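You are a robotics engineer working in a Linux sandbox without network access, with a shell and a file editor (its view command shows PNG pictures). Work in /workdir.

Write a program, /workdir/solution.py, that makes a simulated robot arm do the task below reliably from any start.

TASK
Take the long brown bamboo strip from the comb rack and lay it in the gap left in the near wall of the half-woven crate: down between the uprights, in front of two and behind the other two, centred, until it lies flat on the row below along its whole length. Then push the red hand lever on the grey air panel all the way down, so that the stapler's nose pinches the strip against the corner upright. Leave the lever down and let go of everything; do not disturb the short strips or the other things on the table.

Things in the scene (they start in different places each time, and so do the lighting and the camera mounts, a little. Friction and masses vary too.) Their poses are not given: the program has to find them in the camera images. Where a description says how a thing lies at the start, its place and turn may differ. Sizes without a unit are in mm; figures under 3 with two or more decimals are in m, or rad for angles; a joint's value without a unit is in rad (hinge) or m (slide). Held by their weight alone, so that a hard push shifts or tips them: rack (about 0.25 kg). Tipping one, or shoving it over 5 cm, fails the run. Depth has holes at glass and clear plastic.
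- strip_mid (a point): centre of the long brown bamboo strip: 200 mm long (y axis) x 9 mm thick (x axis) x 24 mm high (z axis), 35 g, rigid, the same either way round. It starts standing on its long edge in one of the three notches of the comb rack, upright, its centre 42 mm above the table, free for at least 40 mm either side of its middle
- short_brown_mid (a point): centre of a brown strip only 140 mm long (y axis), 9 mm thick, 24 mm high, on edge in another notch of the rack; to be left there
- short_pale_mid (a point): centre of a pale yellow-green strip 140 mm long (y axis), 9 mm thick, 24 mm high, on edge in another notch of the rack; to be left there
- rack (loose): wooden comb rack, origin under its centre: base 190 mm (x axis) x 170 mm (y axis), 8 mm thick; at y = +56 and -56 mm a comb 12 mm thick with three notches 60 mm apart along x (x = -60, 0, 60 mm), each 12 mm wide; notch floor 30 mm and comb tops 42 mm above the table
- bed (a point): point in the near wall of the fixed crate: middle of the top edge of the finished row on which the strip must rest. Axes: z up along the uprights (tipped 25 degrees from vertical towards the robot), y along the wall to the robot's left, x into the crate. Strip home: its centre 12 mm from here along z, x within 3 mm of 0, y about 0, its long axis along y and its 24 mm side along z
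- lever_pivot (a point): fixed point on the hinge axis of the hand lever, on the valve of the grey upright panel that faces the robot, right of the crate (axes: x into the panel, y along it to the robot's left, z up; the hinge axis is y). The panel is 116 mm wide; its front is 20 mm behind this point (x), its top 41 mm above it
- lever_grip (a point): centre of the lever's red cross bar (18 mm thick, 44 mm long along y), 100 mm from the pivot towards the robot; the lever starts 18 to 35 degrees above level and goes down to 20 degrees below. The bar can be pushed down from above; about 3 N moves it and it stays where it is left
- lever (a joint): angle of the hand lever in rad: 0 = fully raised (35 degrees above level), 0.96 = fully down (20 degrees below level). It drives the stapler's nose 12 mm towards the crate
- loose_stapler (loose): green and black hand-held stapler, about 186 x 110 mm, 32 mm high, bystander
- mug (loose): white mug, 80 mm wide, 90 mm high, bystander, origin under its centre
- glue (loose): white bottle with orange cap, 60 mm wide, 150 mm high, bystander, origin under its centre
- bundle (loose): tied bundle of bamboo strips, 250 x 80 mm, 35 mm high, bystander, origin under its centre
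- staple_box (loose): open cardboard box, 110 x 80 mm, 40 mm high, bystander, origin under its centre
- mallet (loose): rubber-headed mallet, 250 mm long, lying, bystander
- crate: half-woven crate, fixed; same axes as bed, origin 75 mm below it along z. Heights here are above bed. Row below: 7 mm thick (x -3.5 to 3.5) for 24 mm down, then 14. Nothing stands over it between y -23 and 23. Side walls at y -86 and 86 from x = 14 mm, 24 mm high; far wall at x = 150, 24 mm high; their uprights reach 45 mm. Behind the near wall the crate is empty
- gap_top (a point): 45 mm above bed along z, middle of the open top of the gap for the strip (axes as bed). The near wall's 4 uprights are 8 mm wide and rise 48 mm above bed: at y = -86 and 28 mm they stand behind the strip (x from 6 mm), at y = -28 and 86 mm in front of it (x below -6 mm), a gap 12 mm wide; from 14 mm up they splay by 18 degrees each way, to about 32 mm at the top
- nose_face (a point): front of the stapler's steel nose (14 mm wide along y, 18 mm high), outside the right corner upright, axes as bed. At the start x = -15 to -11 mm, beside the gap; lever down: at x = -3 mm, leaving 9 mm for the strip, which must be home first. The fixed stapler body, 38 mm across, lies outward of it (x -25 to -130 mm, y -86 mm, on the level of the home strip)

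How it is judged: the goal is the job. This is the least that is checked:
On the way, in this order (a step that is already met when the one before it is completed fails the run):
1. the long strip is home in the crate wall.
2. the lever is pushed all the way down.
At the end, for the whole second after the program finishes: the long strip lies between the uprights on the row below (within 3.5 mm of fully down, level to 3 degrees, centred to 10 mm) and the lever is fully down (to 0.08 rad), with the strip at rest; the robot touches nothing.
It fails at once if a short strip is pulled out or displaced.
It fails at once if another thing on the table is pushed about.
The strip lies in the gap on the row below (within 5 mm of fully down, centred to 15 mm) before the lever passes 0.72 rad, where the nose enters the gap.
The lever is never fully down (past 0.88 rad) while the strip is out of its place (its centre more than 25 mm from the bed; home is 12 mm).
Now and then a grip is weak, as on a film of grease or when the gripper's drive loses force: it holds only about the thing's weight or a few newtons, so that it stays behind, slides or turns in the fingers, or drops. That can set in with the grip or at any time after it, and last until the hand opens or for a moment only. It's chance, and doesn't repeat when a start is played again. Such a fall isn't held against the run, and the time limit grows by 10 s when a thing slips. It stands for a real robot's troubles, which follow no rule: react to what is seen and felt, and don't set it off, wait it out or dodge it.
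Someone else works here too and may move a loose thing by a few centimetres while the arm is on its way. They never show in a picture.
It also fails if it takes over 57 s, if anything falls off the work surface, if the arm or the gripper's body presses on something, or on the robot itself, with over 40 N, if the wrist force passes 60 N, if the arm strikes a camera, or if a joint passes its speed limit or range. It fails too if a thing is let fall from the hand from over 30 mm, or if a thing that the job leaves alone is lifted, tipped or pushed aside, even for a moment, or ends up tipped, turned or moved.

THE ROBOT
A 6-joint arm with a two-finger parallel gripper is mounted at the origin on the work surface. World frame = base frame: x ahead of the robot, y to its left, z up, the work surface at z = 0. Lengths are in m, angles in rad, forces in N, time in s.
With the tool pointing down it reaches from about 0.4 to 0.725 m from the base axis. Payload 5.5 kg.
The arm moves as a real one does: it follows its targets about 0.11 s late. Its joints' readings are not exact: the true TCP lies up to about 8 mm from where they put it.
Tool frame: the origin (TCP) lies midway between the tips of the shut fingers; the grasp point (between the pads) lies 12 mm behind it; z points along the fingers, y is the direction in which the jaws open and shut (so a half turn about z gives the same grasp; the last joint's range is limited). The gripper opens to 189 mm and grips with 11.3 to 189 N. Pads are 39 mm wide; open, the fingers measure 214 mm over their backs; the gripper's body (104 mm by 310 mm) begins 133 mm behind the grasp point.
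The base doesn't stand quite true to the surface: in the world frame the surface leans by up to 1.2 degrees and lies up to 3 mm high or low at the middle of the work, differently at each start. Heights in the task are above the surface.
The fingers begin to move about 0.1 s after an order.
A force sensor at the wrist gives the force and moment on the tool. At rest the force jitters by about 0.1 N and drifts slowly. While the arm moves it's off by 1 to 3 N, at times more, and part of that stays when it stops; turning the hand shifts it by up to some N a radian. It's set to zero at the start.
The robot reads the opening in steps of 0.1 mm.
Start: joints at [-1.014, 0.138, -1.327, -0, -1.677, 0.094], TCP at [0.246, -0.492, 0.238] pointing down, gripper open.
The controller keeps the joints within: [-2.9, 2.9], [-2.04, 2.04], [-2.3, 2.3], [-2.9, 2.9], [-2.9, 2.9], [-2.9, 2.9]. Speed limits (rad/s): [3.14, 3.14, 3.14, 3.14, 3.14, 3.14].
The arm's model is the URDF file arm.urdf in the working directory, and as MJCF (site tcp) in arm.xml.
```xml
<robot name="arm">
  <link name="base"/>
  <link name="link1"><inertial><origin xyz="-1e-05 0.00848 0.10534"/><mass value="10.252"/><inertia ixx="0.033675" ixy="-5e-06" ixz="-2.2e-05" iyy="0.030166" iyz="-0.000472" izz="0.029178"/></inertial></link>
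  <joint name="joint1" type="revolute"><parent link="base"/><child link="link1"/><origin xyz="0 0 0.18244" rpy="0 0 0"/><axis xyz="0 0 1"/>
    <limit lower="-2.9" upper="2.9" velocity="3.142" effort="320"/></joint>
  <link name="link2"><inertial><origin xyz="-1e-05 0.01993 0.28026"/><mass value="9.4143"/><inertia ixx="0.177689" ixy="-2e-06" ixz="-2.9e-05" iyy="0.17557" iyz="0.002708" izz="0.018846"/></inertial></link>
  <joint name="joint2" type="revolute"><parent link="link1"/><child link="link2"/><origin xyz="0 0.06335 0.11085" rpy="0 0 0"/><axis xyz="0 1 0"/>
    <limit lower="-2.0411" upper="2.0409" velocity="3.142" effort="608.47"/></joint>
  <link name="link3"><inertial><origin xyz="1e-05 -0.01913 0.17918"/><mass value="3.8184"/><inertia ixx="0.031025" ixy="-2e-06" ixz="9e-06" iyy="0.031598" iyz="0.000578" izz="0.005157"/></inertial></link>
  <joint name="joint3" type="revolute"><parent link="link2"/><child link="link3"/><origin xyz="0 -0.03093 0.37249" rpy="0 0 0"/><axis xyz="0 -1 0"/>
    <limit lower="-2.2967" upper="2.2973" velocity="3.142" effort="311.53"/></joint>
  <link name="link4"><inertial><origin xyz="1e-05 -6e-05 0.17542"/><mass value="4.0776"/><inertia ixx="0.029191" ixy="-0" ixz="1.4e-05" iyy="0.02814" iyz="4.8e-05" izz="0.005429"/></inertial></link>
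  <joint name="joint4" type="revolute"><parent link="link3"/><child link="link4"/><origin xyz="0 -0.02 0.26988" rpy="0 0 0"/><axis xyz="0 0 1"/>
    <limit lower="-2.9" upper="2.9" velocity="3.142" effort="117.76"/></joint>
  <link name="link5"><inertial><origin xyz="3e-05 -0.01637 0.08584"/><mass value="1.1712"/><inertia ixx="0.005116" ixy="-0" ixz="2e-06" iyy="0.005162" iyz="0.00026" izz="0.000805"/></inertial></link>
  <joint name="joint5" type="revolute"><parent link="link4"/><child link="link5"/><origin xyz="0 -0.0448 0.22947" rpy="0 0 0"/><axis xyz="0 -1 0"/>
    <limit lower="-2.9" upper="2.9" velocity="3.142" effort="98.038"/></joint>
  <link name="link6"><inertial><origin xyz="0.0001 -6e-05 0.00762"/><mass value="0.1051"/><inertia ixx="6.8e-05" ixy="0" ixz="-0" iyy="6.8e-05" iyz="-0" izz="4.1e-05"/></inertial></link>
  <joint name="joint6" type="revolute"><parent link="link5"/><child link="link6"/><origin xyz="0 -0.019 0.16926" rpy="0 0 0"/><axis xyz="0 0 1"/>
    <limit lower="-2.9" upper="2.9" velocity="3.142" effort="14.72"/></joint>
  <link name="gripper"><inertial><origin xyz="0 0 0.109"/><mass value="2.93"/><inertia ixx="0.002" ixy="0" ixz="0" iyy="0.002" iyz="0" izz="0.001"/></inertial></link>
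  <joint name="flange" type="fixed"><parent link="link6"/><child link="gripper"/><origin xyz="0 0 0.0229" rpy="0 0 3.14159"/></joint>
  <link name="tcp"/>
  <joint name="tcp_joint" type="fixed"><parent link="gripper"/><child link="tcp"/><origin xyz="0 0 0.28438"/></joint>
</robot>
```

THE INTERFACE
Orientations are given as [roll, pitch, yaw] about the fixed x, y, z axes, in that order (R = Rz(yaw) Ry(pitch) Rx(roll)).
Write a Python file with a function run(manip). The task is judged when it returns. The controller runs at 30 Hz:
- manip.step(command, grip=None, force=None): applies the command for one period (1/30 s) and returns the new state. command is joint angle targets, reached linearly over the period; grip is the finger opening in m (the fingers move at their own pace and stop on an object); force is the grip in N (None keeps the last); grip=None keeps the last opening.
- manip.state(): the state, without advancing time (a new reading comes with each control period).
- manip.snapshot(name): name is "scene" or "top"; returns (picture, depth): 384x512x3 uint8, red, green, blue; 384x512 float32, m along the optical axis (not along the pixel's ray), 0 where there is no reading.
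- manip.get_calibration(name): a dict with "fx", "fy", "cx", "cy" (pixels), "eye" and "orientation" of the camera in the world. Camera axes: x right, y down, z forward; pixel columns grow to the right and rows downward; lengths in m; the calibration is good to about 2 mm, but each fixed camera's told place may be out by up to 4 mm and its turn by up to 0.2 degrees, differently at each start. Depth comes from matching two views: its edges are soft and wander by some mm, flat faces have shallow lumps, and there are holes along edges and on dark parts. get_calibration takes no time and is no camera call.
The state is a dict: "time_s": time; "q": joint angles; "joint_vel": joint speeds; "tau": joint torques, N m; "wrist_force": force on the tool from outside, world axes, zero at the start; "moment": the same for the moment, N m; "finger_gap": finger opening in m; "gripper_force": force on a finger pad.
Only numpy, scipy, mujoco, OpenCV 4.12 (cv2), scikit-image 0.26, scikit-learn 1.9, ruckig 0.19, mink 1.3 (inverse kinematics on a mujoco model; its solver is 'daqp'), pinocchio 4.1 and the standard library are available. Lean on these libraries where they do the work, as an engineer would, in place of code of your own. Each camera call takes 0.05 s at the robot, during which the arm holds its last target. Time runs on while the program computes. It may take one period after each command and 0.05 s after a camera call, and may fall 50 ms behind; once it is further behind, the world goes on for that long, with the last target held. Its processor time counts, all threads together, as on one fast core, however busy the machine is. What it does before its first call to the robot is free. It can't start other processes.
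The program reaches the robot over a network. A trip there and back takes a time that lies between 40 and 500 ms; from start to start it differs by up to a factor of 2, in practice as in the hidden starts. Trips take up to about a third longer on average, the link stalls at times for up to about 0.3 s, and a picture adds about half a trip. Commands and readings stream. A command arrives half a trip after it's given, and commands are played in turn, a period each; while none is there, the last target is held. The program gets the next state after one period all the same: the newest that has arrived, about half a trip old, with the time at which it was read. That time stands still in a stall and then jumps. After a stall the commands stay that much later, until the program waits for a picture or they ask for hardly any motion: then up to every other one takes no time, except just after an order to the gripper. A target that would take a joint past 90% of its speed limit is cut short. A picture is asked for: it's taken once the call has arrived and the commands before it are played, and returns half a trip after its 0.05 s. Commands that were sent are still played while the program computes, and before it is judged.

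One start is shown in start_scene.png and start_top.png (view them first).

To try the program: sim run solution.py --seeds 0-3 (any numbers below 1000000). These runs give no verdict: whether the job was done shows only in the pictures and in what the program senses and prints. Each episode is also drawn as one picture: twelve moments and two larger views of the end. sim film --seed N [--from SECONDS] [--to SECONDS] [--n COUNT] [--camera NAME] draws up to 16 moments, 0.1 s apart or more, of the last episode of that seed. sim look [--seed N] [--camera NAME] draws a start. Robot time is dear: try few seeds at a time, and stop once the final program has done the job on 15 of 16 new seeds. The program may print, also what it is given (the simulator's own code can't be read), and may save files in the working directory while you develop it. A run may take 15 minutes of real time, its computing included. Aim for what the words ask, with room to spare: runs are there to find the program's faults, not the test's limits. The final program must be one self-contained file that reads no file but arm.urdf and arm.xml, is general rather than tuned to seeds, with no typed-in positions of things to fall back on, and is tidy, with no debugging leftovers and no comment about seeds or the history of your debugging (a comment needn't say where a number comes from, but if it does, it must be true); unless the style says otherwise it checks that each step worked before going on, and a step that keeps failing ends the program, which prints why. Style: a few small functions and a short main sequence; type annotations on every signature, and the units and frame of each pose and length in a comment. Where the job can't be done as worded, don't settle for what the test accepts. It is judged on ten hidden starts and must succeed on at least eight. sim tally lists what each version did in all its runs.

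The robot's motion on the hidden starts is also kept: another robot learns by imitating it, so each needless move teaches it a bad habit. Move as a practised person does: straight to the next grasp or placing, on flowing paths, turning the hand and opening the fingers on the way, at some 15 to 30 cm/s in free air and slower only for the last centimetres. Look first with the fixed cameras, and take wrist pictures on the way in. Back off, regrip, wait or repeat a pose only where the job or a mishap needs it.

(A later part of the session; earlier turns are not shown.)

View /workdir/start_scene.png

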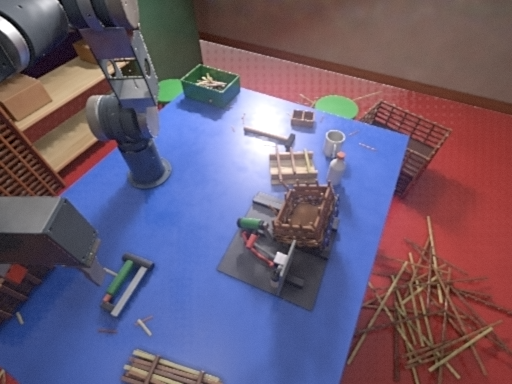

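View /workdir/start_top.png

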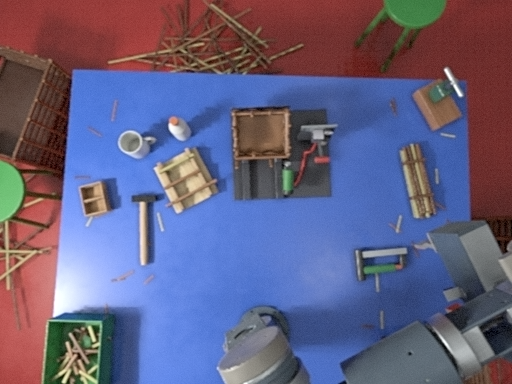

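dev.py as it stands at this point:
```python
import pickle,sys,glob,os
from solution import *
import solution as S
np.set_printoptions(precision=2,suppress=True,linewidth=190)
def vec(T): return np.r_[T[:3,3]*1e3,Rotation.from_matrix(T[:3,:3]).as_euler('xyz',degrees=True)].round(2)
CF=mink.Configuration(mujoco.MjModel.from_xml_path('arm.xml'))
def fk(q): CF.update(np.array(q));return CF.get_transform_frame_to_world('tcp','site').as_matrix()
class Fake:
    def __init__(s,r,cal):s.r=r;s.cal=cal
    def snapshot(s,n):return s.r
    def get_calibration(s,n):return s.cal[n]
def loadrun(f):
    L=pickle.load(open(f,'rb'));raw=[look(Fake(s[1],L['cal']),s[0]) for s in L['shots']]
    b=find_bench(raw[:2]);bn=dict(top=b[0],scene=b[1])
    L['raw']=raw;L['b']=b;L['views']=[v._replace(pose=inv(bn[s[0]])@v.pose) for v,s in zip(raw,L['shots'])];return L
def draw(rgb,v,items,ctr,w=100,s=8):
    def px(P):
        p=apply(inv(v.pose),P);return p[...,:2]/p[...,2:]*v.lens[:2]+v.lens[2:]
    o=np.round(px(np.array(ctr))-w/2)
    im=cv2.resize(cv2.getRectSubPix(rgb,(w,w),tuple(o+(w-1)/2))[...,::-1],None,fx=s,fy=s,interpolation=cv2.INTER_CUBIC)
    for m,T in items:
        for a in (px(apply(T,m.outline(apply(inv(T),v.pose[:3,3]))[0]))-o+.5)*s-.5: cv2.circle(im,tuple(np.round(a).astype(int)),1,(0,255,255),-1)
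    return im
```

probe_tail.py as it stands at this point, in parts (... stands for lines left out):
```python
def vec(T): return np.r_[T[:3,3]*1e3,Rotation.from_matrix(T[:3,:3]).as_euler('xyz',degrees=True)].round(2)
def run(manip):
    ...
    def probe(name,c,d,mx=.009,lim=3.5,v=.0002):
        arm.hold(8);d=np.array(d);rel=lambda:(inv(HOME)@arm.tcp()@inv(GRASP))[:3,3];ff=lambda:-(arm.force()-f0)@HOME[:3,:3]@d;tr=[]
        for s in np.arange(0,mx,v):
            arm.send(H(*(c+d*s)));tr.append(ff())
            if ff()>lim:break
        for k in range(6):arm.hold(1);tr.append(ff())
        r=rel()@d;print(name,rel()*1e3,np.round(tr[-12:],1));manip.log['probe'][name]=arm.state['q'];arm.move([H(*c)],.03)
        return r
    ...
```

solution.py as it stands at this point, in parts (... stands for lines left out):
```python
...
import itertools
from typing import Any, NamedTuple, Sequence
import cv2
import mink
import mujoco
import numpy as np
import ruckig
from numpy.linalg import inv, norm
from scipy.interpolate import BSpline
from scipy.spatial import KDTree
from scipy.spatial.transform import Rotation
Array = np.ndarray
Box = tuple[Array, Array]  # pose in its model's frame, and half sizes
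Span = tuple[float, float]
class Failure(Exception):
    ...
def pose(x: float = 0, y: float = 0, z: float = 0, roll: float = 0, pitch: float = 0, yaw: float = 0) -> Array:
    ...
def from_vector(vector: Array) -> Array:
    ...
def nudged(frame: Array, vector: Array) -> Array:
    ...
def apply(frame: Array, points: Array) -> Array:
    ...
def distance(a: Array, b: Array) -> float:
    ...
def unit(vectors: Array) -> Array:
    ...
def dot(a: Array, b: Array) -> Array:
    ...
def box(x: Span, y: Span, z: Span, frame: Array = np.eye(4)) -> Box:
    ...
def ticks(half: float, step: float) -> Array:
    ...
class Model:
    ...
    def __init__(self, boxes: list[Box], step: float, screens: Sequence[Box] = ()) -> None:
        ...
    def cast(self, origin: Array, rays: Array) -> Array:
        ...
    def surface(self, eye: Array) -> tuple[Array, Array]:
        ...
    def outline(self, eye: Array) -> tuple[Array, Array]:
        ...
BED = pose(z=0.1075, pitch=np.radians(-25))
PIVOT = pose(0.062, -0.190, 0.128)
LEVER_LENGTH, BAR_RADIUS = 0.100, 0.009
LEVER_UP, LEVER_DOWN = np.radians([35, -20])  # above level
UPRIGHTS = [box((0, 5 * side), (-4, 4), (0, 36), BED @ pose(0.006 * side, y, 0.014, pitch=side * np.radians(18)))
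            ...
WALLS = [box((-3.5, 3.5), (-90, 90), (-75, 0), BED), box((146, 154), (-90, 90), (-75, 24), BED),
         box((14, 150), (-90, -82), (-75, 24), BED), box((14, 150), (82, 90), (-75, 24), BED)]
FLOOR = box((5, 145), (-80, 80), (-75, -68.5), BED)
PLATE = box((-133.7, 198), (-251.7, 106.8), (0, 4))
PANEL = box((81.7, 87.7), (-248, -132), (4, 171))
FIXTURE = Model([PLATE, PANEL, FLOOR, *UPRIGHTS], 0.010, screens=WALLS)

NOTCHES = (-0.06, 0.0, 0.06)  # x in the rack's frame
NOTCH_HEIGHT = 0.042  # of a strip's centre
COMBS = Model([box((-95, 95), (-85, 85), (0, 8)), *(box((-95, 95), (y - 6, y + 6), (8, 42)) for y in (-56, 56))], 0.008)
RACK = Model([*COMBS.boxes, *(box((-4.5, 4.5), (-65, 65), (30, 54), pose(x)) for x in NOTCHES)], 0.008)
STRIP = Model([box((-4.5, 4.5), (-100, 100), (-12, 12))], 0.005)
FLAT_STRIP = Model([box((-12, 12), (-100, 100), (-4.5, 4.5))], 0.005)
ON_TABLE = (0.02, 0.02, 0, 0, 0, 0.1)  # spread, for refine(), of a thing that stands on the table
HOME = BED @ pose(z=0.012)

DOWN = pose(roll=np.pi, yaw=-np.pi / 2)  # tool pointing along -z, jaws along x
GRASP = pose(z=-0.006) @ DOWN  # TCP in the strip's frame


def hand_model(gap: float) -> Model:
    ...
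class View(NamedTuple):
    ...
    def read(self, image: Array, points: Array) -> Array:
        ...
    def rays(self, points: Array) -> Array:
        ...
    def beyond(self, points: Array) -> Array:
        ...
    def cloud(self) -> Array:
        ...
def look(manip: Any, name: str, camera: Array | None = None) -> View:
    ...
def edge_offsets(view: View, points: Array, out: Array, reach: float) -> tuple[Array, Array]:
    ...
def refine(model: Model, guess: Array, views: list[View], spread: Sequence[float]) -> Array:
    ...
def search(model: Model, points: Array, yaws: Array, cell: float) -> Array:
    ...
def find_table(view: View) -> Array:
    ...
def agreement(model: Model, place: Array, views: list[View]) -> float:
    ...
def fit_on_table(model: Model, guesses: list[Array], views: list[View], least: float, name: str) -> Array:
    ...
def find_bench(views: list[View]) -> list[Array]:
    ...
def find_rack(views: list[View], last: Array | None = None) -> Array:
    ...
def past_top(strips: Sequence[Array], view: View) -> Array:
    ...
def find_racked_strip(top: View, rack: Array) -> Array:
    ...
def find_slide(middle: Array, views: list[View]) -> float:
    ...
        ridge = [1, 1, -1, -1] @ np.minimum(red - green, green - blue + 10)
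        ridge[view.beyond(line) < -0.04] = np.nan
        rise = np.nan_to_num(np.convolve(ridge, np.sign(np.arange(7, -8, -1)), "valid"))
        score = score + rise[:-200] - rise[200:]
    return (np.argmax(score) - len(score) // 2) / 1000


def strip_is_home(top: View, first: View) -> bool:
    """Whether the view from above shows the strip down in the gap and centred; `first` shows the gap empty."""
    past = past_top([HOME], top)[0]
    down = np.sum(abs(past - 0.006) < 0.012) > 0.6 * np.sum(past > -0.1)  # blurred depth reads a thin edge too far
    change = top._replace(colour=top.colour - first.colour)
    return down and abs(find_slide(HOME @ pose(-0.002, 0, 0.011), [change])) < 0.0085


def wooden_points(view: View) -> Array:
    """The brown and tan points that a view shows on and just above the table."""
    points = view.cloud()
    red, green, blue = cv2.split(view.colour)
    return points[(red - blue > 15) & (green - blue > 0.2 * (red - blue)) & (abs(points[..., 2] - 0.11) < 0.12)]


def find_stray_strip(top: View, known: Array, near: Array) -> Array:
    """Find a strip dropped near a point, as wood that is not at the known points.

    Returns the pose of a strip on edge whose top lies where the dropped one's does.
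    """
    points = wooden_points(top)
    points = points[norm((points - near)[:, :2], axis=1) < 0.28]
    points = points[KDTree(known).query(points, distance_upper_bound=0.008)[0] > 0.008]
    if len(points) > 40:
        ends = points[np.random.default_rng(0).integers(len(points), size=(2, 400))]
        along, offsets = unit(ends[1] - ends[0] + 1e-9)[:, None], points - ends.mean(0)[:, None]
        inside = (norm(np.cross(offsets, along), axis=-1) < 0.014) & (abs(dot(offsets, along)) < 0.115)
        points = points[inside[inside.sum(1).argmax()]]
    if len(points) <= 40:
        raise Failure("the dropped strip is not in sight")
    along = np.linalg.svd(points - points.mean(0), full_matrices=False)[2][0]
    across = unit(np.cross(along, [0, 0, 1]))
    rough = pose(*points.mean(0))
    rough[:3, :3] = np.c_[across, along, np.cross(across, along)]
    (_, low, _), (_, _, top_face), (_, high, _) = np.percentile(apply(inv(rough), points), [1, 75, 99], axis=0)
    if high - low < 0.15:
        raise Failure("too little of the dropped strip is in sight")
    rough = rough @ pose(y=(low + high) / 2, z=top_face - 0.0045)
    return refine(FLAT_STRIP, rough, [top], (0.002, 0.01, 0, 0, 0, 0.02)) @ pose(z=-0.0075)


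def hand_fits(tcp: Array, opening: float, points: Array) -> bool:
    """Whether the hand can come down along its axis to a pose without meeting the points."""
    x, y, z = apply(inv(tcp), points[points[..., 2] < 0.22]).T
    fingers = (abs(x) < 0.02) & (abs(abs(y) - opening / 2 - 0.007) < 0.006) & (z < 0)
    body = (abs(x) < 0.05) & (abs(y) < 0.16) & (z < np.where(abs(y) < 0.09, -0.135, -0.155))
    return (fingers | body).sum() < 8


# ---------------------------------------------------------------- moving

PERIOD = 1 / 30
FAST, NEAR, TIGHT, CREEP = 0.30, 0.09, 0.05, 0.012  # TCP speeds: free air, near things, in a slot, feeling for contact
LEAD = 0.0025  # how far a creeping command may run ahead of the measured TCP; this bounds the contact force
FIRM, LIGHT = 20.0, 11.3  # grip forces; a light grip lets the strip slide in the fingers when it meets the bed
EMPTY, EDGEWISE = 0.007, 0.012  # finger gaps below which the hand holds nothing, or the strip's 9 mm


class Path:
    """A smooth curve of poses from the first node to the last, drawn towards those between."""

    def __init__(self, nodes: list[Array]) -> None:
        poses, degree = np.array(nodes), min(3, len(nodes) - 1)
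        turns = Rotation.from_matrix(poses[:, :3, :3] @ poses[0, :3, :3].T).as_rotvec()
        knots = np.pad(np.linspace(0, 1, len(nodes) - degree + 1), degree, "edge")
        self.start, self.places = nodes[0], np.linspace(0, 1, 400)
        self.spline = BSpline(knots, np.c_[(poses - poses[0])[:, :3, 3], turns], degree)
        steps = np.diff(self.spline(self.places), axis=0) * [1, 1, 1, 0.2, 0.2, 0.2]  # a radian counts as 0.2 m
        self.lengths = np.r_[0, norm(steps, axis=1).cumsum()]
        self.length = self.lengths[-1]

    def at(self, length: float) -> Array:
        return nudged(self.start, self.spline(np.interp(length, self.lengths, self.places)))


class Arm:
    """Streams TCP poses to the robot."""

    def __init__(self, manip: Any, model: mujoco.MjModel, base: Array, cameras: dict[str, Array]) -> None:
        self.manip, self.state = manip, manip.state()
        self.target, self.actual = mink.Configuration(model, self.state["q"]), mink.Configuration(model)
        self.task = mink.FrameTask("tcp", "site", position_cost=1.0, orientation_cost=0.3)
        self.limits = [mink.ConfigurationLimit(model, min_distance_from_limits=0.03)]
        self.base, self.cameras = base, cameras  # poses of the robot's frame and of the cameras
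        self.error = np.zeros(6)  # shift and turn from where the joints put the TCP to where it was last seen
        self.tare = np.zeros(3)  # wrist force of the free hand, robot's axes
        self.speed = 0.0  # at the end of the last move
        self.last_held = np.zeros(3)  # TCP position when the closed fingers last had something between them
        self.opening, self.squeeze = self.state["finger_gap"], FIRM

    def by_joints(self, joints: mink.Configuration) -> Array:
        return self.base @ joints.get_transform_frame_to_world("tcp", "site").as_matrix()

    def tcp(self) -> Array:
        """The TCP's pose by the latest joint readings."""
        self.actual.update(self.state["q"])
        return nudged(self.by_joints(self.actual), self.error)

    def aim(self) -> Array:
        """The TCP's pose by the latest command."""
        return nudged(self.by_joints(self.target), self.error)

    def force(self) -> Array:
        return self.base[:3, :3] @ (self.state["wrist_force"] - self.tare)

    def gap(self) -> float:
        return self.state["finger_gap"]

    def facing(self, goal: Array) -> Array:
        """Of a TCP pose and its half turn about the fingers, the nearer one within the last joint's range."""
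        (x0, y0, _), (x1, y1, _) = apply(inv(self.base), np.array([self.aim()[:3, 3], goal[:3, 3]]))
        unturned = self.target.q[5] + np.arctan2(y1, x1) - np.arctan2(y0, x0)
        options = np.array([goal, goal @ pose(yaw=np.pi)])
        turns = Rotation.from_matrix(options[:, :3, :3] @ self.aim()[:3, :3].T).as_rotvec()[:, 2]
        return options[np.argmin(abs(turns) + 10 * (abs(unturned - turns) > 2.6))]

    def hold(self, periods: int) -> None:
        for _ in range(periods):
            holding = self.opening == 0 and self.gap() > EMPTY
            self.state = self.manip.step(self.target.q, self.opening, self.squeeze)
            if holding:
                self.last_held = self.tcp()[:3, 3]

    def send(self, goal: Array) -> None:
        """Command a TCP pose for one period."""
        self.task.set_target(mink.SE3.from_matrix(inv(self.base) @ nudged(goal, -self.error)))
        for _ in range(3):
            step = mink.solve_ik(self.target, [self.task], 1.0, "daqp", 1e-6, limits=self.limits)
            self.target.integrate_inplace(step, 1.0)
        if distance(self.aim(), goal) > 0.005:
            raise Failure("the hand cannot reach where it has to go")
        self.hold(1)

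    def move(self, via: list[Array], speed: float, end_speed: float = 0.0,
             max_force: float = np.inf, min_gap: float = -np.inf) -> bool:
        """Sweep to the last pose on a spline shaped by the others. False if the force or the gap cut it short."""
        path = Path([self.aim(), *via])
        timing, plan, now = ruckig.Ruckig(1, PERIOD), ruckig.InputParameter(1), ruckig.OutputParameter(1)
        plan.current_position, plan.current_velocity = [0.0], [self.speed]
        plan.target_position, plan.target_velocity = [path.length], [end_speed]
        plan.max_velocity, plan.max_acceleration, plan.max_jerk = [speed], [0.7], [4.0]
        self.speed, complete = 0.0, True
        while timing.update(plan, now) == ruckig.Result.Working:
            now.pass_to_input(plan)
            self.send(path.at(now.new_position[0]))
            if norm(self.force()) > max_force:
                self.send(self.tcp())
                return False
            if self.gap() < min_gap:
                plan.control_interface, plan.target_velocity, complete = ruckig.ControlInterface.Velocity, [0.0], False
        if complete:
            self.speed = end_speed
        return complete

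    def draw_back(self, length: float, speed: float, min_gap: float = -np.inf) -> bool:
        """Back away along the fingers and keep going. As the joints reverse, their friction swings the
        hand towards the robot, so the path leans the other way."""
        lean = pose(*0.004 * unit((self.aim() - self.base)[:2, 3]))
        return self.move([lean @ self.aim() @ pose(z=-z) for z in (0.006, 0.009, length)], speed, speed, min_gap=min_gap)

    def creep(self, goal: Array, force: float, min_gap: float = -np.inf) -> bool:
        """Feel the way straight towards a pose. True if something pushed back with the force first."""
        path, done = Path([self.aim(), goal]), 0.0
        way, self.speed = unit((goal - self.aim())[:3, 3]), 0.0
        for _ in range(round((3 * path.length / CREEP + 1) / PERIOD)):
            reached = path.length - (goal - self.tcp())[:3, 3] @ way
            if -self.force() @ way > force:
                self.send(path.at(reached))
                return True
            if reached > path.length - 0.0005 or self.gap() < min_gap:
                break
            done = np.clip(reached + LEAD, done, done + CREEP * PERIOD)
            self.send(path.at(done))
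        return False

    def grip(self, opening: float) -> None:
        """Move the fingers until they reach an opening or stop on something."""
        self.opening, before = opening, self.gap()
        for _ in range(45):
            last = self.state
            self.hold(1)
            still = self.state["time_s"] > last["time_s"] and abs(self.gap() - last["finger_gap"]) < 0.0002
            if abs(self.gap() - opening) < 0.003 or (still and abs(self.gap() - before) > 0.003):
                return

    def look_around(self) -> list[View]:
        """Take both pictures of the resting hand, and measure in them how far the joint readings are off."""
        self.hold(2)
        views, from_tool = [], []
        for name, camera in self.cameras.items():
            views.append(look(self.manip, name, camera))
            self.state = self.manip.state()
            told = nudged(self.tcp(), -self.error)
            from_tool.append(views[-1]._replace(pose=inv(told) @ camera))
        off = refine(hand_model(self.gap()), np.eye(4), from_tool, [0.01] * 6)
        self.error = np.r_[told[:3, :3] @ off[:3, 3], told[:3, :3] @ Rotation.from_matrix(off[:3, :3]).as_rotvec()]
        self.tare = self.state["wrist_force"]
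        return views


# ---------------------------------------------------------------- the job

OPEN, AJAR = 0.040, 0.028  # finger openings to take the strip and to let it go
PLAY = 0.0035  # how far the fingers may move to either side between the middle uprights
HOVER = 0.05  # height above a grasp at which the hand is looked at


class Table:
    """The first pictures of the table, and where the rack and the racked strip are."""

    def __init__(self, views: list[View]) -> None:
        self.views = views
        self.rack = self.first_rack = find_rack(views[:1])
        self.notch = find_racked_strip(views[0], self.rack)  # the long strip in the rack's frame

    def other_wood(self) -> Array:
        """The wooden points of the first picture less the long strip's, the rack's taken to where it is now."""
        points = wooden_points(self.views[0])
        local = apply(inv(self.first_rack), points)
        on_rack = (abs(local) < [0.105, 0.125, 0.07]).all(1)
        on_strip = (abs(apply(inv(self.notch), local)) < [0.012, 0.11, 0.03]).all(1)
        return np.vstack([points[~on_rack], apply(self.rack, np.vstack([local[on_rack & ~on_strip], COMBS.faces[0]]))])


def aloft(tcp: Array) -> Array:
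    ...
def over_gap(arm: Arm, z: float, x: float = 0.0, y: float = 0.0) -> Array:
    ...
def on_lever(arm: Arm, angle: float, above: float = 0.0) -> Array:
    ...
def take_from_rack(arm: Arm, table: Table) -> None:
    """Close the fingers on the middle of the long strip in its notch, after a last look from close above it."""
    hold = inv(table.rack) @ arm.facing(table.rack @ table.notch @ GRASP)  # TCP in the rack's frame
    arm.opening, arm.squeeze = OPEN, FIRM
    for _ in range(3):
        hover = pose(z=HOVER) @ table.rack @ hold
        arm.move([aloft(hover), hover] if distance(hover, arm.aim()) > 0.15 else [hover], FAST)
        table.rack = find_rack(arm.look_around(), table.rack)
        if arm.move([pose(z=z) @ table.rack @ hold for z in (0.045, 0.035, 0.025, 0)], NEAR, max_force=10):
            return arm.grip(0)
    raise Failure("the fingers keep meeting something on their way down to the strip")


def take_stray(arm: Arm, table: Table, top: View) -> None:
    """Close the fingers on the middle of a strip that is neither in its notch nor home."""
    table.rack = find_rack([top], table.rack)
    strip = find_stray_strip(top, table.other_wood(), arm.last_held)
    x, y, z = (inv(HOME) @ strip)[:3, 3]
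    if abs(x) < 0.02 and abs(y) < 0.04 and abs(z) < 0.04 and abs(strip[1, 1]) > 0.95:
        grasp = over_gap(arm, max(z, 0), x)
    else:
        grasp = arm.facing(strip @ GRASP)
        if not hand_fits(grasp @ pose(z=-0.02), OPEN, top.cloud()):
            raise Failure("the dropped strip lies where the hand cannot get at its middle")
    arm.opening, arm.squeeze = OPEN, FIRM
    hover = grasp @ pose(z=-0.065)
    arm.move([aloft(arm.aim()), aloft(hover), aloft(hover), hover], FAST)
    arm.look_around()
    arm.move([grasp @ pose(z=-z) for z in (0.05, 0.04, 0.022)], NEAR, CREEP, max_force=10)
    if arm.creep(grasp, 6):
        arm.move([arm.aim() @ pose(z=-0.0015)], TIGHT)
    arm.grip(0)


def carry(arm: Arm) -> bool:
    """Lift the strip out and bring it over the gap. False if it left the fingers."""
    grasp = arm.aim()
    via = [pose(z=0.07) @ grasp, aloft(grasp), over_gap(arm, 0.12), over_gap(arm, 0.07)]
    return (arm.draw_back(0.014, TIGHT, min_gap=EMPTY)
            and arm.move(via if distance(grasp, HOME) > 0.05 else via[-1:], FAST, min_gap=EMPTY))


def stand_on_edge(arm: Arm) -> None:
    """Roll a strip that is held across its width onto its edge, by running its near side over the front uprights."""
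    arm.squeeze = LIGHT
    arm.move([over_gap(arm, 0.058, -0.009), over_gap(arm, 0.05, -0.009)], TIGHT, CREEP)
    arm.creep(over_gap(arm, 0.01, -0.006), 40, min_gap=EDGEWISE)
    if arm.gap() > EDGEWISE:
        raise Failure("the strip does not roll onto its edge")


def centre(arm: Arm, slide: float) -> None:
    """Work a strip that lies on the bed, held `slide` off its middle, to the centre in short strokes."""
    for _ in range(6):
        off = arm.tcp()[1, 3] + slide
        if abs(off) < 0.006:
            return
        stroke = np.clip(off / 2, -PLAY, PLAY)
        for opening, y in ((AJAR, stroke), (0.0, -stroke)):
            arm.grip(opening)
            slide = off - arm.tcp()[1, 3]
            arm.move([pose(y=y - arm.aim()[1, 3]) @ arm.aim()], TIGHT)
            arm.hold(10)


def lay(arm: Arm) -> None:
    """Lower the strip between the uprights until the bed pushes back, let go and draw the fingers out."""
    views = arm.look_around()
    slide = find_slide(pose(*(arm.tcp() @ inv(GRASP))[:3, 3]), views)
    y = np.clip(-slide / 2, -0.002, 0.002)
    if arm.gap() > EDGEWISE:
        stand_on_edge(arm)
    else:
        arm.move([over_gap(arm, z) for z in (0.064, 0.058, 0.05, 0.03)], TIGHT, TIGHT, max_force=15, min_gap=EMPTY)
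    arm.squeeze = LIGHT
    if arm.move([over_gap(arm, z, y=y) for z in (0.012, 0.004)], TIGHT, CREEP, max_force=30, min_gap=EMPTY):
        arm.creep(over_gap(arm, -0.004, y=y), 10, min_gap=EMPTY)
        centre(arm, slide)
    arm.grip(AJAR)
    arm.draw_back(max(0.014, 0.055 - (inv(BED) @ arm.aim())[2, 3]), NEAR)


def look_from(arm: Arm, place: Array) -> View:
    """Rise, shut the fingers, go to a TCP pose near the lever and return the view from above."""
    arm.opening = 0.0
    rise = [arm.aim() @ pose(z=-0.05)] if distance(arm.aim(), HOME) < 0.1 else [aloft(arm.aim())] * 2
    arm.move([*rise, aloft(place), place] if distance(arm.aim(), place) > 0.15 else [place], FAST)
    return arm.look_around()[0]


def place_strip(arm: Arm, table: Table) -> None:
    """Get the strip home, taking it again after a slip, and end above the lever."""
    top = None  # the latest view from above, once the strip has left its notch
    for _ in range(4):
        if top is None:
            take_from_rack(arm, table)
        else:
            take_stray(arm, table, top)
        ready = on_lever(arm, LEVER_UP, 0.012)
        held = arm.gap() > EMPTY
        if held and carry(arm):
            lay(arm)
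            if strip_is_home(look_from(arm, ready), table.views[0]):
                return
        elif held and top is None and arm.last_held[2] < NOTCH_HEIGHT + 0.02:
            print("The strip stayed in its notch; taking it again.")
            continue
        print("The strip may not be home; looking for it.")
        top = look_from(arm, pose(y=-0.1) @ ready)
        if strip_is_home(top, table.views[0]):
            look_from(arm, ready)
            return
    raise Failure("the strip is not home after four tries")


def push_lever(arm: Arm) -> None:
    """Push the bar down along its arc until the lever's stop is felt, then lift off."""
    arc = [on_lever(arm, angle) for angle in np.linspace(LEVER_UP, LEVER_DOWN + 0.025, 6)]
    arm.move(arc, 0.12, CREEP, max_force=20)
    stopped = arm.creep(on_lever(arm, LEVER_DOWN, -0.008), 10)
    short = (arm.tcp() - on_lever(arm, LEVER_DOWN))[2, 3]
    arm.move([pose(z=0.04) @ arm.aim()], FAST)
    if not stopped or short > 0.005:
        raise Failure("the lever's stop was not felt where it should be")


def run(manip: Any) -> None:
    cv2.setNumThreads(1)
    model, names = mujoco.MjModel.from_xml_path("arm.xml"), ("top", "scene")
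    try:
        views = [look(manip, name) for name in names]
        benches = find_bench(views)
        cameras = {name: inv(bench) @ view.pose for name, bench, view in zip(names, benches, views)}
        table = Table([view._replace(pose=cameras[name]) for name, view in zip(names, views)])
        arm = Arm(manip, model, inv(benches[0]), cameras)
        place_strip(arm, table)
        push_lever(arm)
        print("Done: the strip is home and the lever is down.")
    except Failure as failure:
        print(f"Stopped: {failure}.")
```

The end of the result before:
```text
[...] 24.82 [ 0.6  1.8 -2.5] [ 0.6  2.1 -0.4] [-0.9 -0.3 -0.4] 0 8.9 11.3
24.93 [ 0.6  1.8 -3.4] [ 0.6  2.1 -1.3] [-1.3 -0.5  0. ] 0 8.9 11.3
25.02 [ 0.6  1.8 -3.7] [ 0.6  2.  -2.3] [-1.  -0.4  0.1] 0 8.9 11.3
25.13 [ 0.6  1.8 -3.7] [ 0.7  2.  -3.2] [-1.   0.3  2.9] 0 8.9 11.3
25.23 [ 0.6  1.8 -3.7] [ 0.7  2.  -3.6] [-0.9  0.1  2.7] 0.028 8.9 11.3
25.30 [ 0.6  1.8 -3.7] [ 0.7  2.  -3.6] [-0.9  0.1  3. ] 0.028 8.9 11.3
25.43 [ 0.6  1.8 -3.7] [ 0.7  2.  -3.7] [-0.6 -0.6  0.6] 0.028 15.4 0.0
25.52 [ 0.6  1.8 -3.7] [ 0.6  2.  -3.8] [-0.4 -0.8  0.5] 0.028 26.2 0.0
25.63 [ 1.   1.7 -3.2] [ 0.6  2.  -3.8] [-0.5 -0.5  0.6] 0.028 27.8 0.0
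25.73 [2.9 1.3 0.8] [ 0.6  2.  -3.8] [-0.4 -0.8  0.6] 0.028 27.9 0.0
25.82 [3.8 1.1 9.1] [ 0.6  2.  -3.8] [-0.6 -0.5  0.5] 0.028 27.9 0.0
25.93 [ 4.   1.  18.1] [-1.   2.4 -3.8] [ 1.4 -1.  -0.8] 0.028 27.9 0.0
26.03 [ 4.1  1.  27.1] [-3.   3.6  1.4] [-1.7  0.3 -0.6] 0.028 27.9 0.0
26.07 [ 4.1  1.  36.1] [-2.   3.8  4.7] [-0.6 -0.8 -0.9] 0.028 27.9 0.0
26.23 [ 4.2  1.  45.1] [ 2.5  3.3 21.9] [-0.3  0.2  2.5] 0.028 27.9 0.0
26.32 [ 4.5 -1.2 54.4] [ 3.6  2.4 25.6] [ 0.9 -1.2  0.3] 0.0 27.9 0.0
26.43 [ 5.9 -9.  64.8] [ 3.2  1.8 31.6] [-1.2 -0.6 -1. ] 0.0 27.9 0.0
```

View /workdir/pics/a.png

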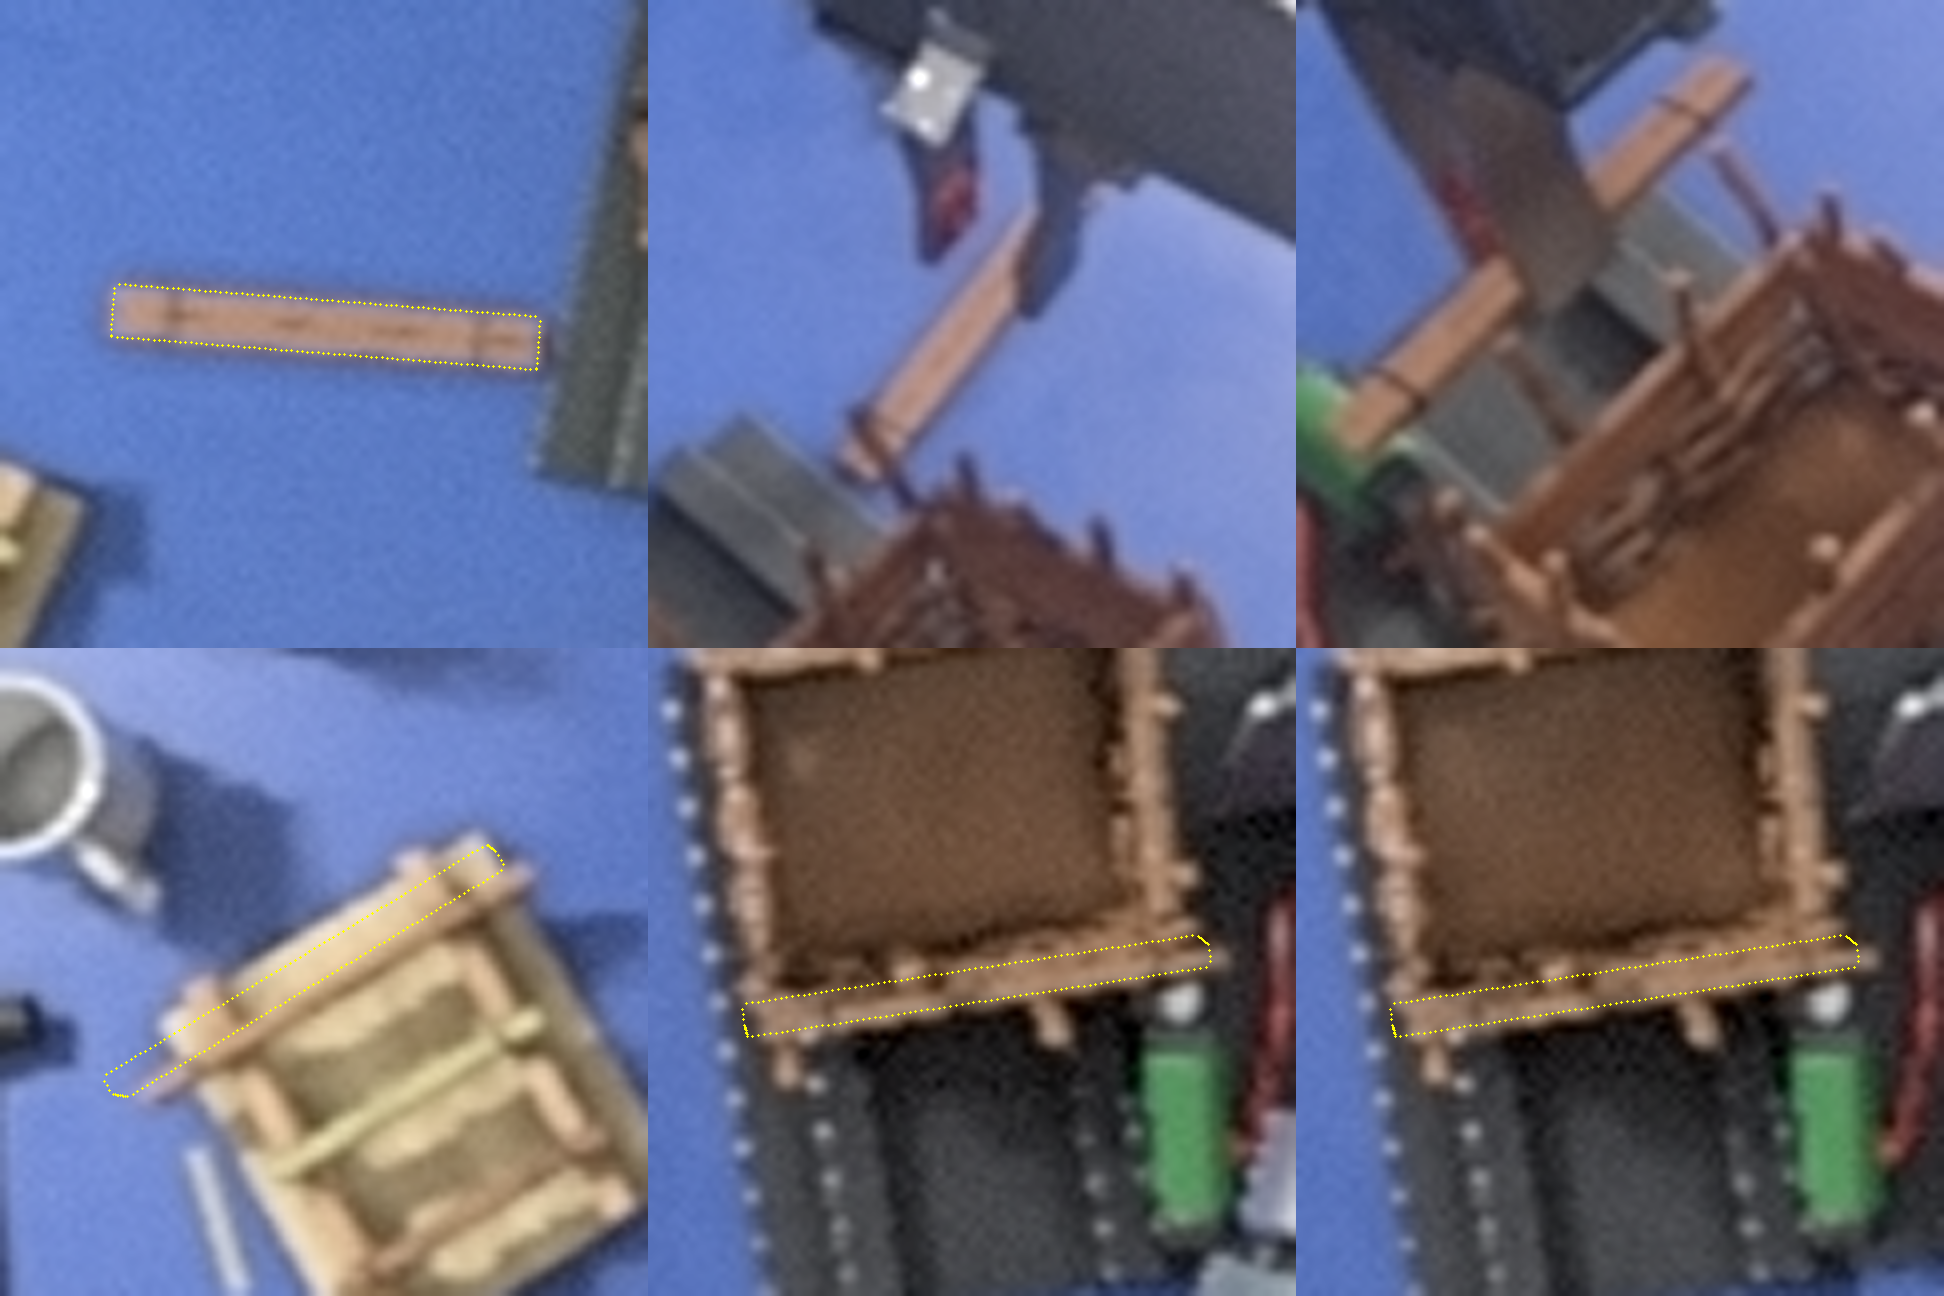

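```bash
cd /workdir; cat > t16.py <<'E'
from dev import *
from scipy.optimize import least_squares
segs=[]
for f in glob.glob('data/run_*')+glob.glob('data/drop_*'):
    L=pickle.load(open(f,'rb'));St=L['steps'];a=L['shots'][2][3];b=a+62
    C=np.array([s[0] for s in St[a:b]]);t=np.array([s[3]['time_s'] for s in St[a:b]]);Q=np.array([s[3]['q'] for s in St[a:b]])
    if np.diff(t).max()<.09: segs.append((f,C,t,Q,np.sign(St[a-3][0]-St[a-12][0])))
def sim(p,C,t,Q,s0):
    d,tf,tau=p[:3];dl=p[3:9]*1e-3;dt=1/120;T=np.arange(t[0],t[-1]+dt,dt);tc=t[0]+np.arange(len(C))/30
    R=np.array([np.interp(T-d,tc,C[:,j]) for j in range(6)]).T;r=R[0].copy();q=Q[0].copy();I=s0*dl-(r-q);out=[]
    for x in R:
        r+=(x-r)*min(1,dt/tf);I+=(r-q)*dt/tau;u=r-q+I;q=q+u-np.clip(u,-dl,dl);out.append(q)
    out=np.array(out);return (np.array([np.interp(t,T,out[:,j]) for j in range(6)]).T-Q)*1e3
for f,*s in segs:
    r=least_squares(lambda p:np.r_[sim(p,*s).ravel(),.02*(p[3:]-2)],[.2,.03,.3,2,2,3,3,2,2],diff_step=.02,bounds=([0,.009,.05]+[0]*6,[.5,.2,3]+[12]*6));print(f,r.x,r.fun.std().round(2))
E
python3 t16.py
cat > t17.py <<'E'
from dev import *
def slide(middle,views,offs,w,n):
    line,score=apply(middle,np.outer(np.linspace(-.15,.15,301),[0,1,0])),0
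    for view in views:
        across=unit(np.cross(view.rays(line),middle[:3,1]))[:,None]*np.array(offs)[:,None]*1e-3
        r,g,b=view.read(view.colour,line[:,None]+across).T
        ridge=np.array(w)@(np.minimum(r-g,g-b+10) if n>0 else (r-b)/2);ridge[view.beyond(line)<-.04]=np.nan;m=abs(n)
        rise=np.nan_to_num(np.convolve(ridge,np.sign(np.arange(m,-m-1,-1))/m,'valid'));score=score+rise[:-200]-rise[200:]
    k=score.argmax();o=score.copy();o[max(0,k-8):k+9]=-99
    return '%3d(%2d/%2d)'%(k-len(score)//2,score[k],o.max())
H=HOME@pose(-.002,0,.011);A=([-2,2,-18,18],[.5,.5,-.5,-.5]);B=([-3,0,3,-16,-20,16,20],[1/3]*3+[-.25]*4);C=([-3,0,3],[1/3]*3)
for f,ks in [(f,[6]) for f in glob.glob('data/run_*')]+[('data/drop_3869094.pkl',[10,12,14]),('data/probe_3769767.pkl',[5,7]),('data/run_4013742.pkl',[8,10])]:
    V=loadrun(f)['views']
    for k in ks:
        d=V[k]._replace(colour=V[k].colour-V[0].colour);p=past_top([HOME],V[k])[0]
        print(f[5:],k,*[slide(H,[d],*a,n) for a,n in((A,7),(B,7),(B,10),(C,7),(C,10),(C,-10),(B,-10))],'raw',slide(H,[V[k]],*B,7),'down %.2f med %.1f'%(np.sum(abs(p-.006)<.012)/np.sum(p>-.1),np.nanmedian(p)*1e3))
E
python3 t17.py
```

```text
data/run_4167133.pkl [0.13 0.1  0.27 2.   3.64 6.75 3.56 4.22 2.  ] 0.39
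data/run_3588856.pkl [0.15 0.07 0.25 2.   3.15 5.91 2.   3.03 2.  ] 0.16
data/run_3469169.pkl [0.15 0.1  0.44 2.   3.   5.69 2.   3.77 2.  ] 0.69
data/run_4013742.pkl [0.16 0.07 0.24 2.   3.71 6.67 4.05 3.71 2.  ] 0.16
data/run_3828193.pkl [0.17 0.1  0.25 2.38 3.55 6.48 3.48 4.1  2.  ] 0.41
data/drop_3869094.pkl [0.16 0.08 0.25 2.   3.18 8.16 3.97 4.62 2.  ] 0.34
data/drop_3773413.pkl [0.13 0.07 0.26 2.   2.9  6.99 3.92 3.58 2.  ] 0.23
run_4167133.pkl 6   0(14/ 4)   0(14/ 4)   0(17/ 6)   0(13/ 9)   0(16/11)   0(16/ 7)   0(18/ 6) raw   1(10/ 5) down 0.94 med 6.9
run_3588856.pkl 6   3(12/ 4)   3(12/ 4)   4(15/ 6)   4(11/10)   4(15/12)   4(15/ 7)   4(15/ 6) raw   4( 5/ 4) down 0.92 med 6.5
run_3469169.pkl 6   0(14/ 5)   0(13/ 5)   0(16/ 9)   0(13/ 5)   0(16/ 8)  -1(14/ 6)  -1(14/ 7) raw  -3( 9/ 3) down 0.96 med 7.0
run_4013742.pkl 6   2(14/ 5)   2(14/ 5)   2(17/ 5) -34(15/13) -34(19/16)   1(14/12)   1(15/ 6) raw  -1( 6/ 3) down 0.98 med 7.2
run_3828193.pkl 6   5(16/ 6)   5(15/ 5)   5(19/ 7)   4(18/ 7)   5(22/ 8)   4(18/ 8)   4(16/ 7) raw   4(12/ 5) down 0.92 med 6.6
drop_3869094.pkl 10 -19(10/ 9) -19(10/ 9) -17(12/12) -19(12/ 8) -19(15/12) -18(11/10)  -8(11/10) raw  -7( 9/ 7) down 0.96 med 7.6
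drop_3869094.pkl 12  -8(10/ 8)  -8(10/ 7)  -9(13/10) -19(10/ 9) -17(14/13) -16(11/10)  -7(11/ 9) raw  -8(10/ 6) down 0.96 med 6.9
drop_3869094.pkl 14 -14(10/ 9) -13(10/ 9) -16(13/12) -21(12/10) -20(16/13) -18(11/10)  -8(11/10) raw  -8( 9/ 6) down 0.96 med 6.5
probe_3769767.pkl 5   0(18/10)   0(17/10)   0(21/12) -39(33/16) -39(41/20) -39(24/18)  -1(20/ 7) raw  -1(14/ 4) down 0.96 med 6.6
probe_3769767.pkl 7  -1(19/ 8)  -1(19/ 8)   0(24/ 8) -35(28/13) -32(28/15) -32(15/14)   0(22/ 7) raw  -1(15/ 6) down 0.86 med 6.9
run_4013742.pkl 8   2(14/ 4)   2(14/ 4)   2(17/ 6)   2(14/ 5)   2(17/ 6)   2(16/ 7)   2(15/ 6) raw  -1( 7/ 3) down 0.90 med 7.8
run_4013742.pkl 10   1(14/ 5)   2(13/ 4)   2(16/ 5)   1(13/12)   2(16/15)   2(14/10)   1(15/ 6) raw  -3( 6/ 3) down 1.00 med 7.0
```

```bash
cd /workdir; python3 - <<'E'
s=open('solution.py').read()
def rep(a,b):
    global s
    assert s.count(a)==1,a
    s=s.replace(a,b)
def span(a,b,new):
    global s
    i=s.index(a);j=s.index(b,i);s=s[:i]+new+s[j:]
span('    def draw_back','    def creep','')
rep("FLAT_STRIP = Model([box((-12, 12), (-100, 100), (-4.5, 4.5))], 0.005)\n","")
rep("FIRM, LIGHT =","""STICTION = np.array([2.0, 3.0, 5.8, 3.4, 3.4, 1.8]) / 1000  # servo error at which each joint breaks free
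SERVO_TIME = 0.25  # in which the servos take up a steady load by themselves
FIRM, LIGHT =""")
rep('''        self.speed = 0.0  # at''','''        self.sent = self.target.q  # joint angles of the last command, without the friction offset
        self.heading, self.taken_up = np.zeros(6), np.zeros(6)  # each joint's direction (-1 to 1), now and smoothed
        self.speed = 0.0  # at''')
span('    def hold(self','    def send(','''    def friction_offset(self) -> Array:
        """Extra joint angles that carry a reversing joint through its friction, so that the hand keeps its line."""
        self.heading = np.clip(self.heading + (self.target.q - self.sent) / 0.0015, -1, 1)
        self.taken_up += (self.heading - self.taken_up) * PERIOD / SERVO_TIME
        self.sent = self.target.q
        return STICTION * (self.heading - self.taken_up)

    def hold(self, periods: int) -> None:
        for _ in range(periods):
            holding = self.opening == 0 and self.gap() > EMPTY
            self.state = self.manip.step(self.target.q + self.friction_offset(), self.opening, self.squeeze)
            if holding:
                self.last_held = self.tcp()[:3, 3]

''')
span('    past = past_top([HOME]','def wooden_points','''    change = top._replace(colour=top.colour - first.colour)
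    return strip_is_at(HOME, top) and abs(find_slide(HOME @ pose(-0.002, 0, 0.011), [top, change])) < 0.009


''')
rep('def strip_is_home','''def strip_is_at(strip: Array, top: View) -> bool:
    """Whether the view from above shows a strip's top edge at a pose. Depth reads so thin an edge a little too far."""
    past = past_top([strip], top)
    past = past[past > -0.1]
    return len(past) > 10 and np.mean(abs(past - 0.006) < 0.012) > 0.65 and np.median(past) > 0.0025


def strip_is_home''')
span('    along = np.linalg.svd','def hand_fits','''    for _ in range(3):
        along = np.linalg.svd(points - points.mean(0), full_matrices=False)[2][0]
        across = unit(np.cross(along, [0, 0, 1]))
        strip = pose(*points.mean(0))
        strip[:3, :3] = np.c_[across, along, np.cross(across, along)]
        _, y, z = apply(inv(strip), points).T
        face = np.percentile(z, 85)
        points = points[z > face - 0.012]
    if np.ptp(y) < 0.15:
        raise Failure("too little of the dropped strip is in sight")
    strip = strip @ pose(y=(y.min() + y.max()) / 2, z=face)
    return strip @ pose(y=find_slide(strip, [top]), z=-0.012)


''')
rep('''        grasp = arm.facing(strip @ GRASP)
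        if not hand_fits(grasp @ pose(z=-0.02), OPEN, top.cloud()):
            raise Failure("the dropped strip lies where the hand cannot get at its middle")
''','''        grasp = arm.facing(strip @ GRASP)
        if not hand_fits(grasp @ pose(z=-0.018), OPEN, top.cloud()):
            raise Failure("the dropped strip lies where the hand cannot get at its middle")
''')
rep('''    if arm.creep(grasp, 6):
        arm.move([arm.aim() @ pose(z=-0.0015)], TIGHT)
''','''    if arm.creep(grasp @ pose(z=min(0, grasp[2, 3] - 0.003)), 6):  # the tips stay 3 mm above the table
        arm.move([arm.aim() @ pose(z=-0.0025)], TIGHT)
        arm.hold(4)
''')
rep("    table.rack = find_rack([top], table.rack)\n","")
rep("arm.draw_back(0.014, TIGHT, min_gap=EMPTY)","arm.move([grasp @ pose(z=-0.014)], TIGHT, TIGHT, min_gap=EMPTY)")
rep('''[over_gap(arm, 0.058, -0.009), over_gap(arm, 0.05, -0.009)], TIGHT, CREEP)
    arm.creep(over_gap(arm, 0.01, -0.006), 40, min_gap=EDGEWISE)
''','''[over_gap(arm, z, -0.009) for z in (0.06, 0.052, 0.042)], TIGHT, CREEP)
    arm.creep(over_gap(arm, -0.003, -0.007), 40, min_gap=EDGEWISE)
''')
rep('def centre(','''def seat(arm: Arm, y: float) -> None:
    """Push the strip down the gap until the bed pushes back, with a higher grip if the fingers run out of room."""
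    arm.squeeze = LIGHT
    if arm.move([over_gap(arm, z, y=y) for z in (0.012, 0.004)], TIGHT, CREEP, max_force=35, min_gap=EMPTY):
        for _ in range(3):
            if arm.creep(over_gap(arm, -0.004, y=y), 10, min_gap=EMPTY) or arm.gap() < EMPTY:
                return
            arm.grip(AJAR)
            arm.move([over_gap(arm, 0.006, y=y)], TIGHT)
            arm.hold(4)
            arm.grip(0)


def centre(''')
span('''    y = np.clip(-slide / 2''','def look_from','''    if arm.gap() > EDGEWISE:
        stand_on_edge(arm)
    else:
        arm.move([over_gap(arm, z) for z in (0.064, 0.058, 0.05, 0.03)], TIGHT, TIGHT, max_force=15, min_gap=EMPTY)
    seat(arm, np.clip(-slide / 2, -0.002, 0.002))
    if arm.gap() > EMPTY:
        centre(arm, slide)
    arm.grip(AJAR)
    if distance(arm.aim(), BED) < 0.05:
        arm.move([over_gap(arm, 0.05)], NEAR, NEAR)


''')
rep("            arm.hold(10)","            arm.hold(8)")
span('    top = None  #','def push_lever','''    take_from_rack(arm, table)
    for tries_left in (3, 2, 1, 0):
        ready, held = on_lever(arm, LEVER_UP, 0.012), arm.gap() > EMPTY
        if held and carry(arm):
            lay(arm)
            if strip_is_home(look_from(arm, ready), table.top):
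                return
        if not tries_left:
            raise Failure("the strip is not home after four tries")
        if held and norm(arm.last_held - (table.rack @ table.notch)[:3, 3]) < 0.02:
            print("The strip stayed in its notch; taking it again.")
            take_from_rack(arm, table)
            continue
        print("The strip may not be home; looking for it.")
        top = look_from(arm, pose(y=-0.1) @ ready)
        if strip_is_home(top, table.top):
            look_from(arm, ready)
            return
        table.rack = find_rack([top], table.rack)
        if strip_is_at(table.rack @ table.notch, top):
            take_from_rack(arm, table)
        else:
            take_stray(arm, table, top)


''')
rep('''    def __init__(self, views: list[View]) -> None:
        self.views = views
        self.rack = self.first_rack = find_rack(views[:1])
        self.notch = find_racked_strip(views[0], self.rack)''','''    def __init__(self, top: View) -> None:
        self.top = top
        self.rack = self.first_rack = find_rack([top])
        self.notch = find_racked_strip(top, self.rack)''')
rep("wooden_points(self.views[0])","wooden_points(self.top)")
rep("The first pictures of the table,","The first view of the table from above,")
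rep("Table([view._replace(pose=cameras[name]) for name, view in zip(names, views)])",'Table(views[0]._replace(pose=cameras["top"]))')
open('solution.py','w').write(s)
E
python3 - <<'E'
from dev import *
for f in glob.glob('data/run_*')+glob.glob('data/drop_*'):
    V=loadrun(f)['views'];T=Table(V[0]);p=past_top([T.rack@T.notch],V[0]);print(f,np.nanmedian(p).round(4),np.mean(abs(p-.006)<.012).round(2),strip_is_at(T.rack@T.notch,V[0]),strip_is_at(T.rack@T.notch,V[-2]),strip_is_home(V[-2],V[0]),np.nanmean(past_top([T.rack@pose(x,0,.042) for x in NOTCHES],V[0]).clip(.015,.04),1)*1e3)
    if 'drop' in f: print(vec(T.rack@T.notch),vec(find_stray_strip(V[4],T.other_wood(),np.array([-.1,.3,0]))))
E
cat > mk.sh <<'E'
(cat solution.py rec_tail.py; echo "WHEN=lambda f,z:$1"; echo "OPENFOR=$2"; cat drop_tail.py) > drop.py
E
sh mk.sh 'f>.35' 5; sim run drop.py --seeds 4,10
```

```text
data/run_4167133.pkl 0.0095 0.96 True False True [15.47 22.76 22.65]
data/run_3588856.pkl 0.0112 0.92 True False True [24.21 16.11 23.12]
data/run_3469169.pkl 0.01 0.82 True False True [23.28 16.06 23.06]
data/run_4013742.pkl 0.012 0.9 True False True [24.37 16.23 23.45]
data/run_3828193.pkl 0.0099 0.9 True False True [22.98 16.36 22.73]
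data/drop_3869094.pkl 0.0082 0.96 True False False [22.82 22.59 15.75]
[-93.78 395.6   42.     0.    -0.    22.24] [-91.88 394.41  37.11   0.43   0.    24.04]
data/drop_3773413.pkl 0.0098 0.92 True False False [15.13 22.85 23.91]
[-328.12  424.18   42.      0.      0.    -11.2 ] [ -87.87  216.28   -0.83    1.48   -0.   -171.78]
seed 4: ran (35.07 s, 0.85 s of it while the program computed)
  peaks (forces smoothed over 0.04 s; joint_speed as a share of its limit): {'wrist_N': 26.76, 'joint_speed': 0.39}
  printed:
      find_rack [-268.1  411.1    0.     0.     0.   -11.2]
      find_racked_strip [-61.5   1.2  42.   -0.    0.   -0. ]
      find_rack [-268.5  409.5    0.     0.    -0.   -11.2]
    DROP at [-0.23  0.27  0.2 ]
      move cut 8.7583 [-118.8  108.1  216.5] [ 0.5 -0.9  0.6] 0.0004
    The strip may not be home; looking for it.
      strip_is_home False
      find_rack [-268.8  411.3    0.     0.    -0.   -11.5]
      find_slide 0.001
      find_stray_strip [-159.   211.8   -0.7    0.4    0.   153. ]
      hand_fits True
      creep False 15.4-16.9 [ 0.  -0.1 -0.4] [-0.5  0.1 -0.8] 0.04
      find_slide 0.0
      creep False 20.8-24.0 [ -0.2   0.8 -21.7] [ 6.5 -0.2  3.7] 0.0089
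      creep False 24.5-25.4 [ 0.1 -1.4 -0.4] [ 3.3 -0.3  2.7] 0.009
      creep False 26.6-27.9 [ 0.1 -1.2 -0.2] [0.1 0.  0.6] 0.009
      creep True 29.2-29.5 [ -0.1   0.7 -10.1] [-15.1   0.6  21. ] 0.0089
      find_slide 0.001
      strip_is_home True
      move cut 32.9333 [ -32.5 -189.6  179.9] [-17.7   2.5  10.5] 0.0005
      creep True 32.9-33.0 [  0.3  -1.1 -76.6] [-21.    2.7   8.7] 0.0005
    Stopped: the lever's stop was not felt where it should be.
    data/drop_3773413.pkl
seed 10: ran (38.93 s, 0.85 s of it while the program computed)
  peaks (forces smoothed over 0.04 s; joint_speed as a share of its limit): {'wrist_N': 22.41, 'joint_speed': 0.38}
  printed:
      find_rack [-223.8  298.6    0.     0.    -0.    23.5]
      find_racked_strip [ 0.5  6.6 42.  -0.  -0.  -0.2]
      find_rack [-223.4  297.1   -0.     0.     0.    23.4]
    DROP at [-0.16  0.19  0.2 ]
      move cut 8.7583 [-51.4  21.3 204.9] [ 1.3 -1.3 -2. ] 0.0004
    The strip may not be home; looking for it.
      strip_is_home False
      find_rack [-224.1  298.6   -0.     0.     0.    23.3]
      find_slide -0.009
      find_stray_strip [-118.9  141.1   16.2   -4.4    0.    10. ]
      hand_fits True
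      creep False 15.1-17.8 [ 0.   0.  -0.2] [ 0.  -0.7 -0.1] 0.04
      find_slide 0.01
      creep False 21.5-26.2 [  0.    0.5 -11.5] [16.5 -0.1  7.6] 0.0119
      creep False 26.6-28.2 [-0.4 -0.7 -0.4] [0.  0.3 0.7] 0.0089
      creep True 29.6-30.0 [ 0.2  0.5 -9.5] [-11.1  -2.6  17.5] 0.0089
      find_slide 0.001
      strip_is_home True
      creep True 36.0-36.8 [ 0.6  0.1 -7.5] [ 1.2 -1.4 13.7] 0.0005
    Done: the strip is home and the lever is down.
    data/drop_4147575.pkl
seed 4 drawn, picture: /workdir/pics/film_26_4.png
seed 10 drawn, picture: /workdir/pics/film_26_10.png
2 run
```

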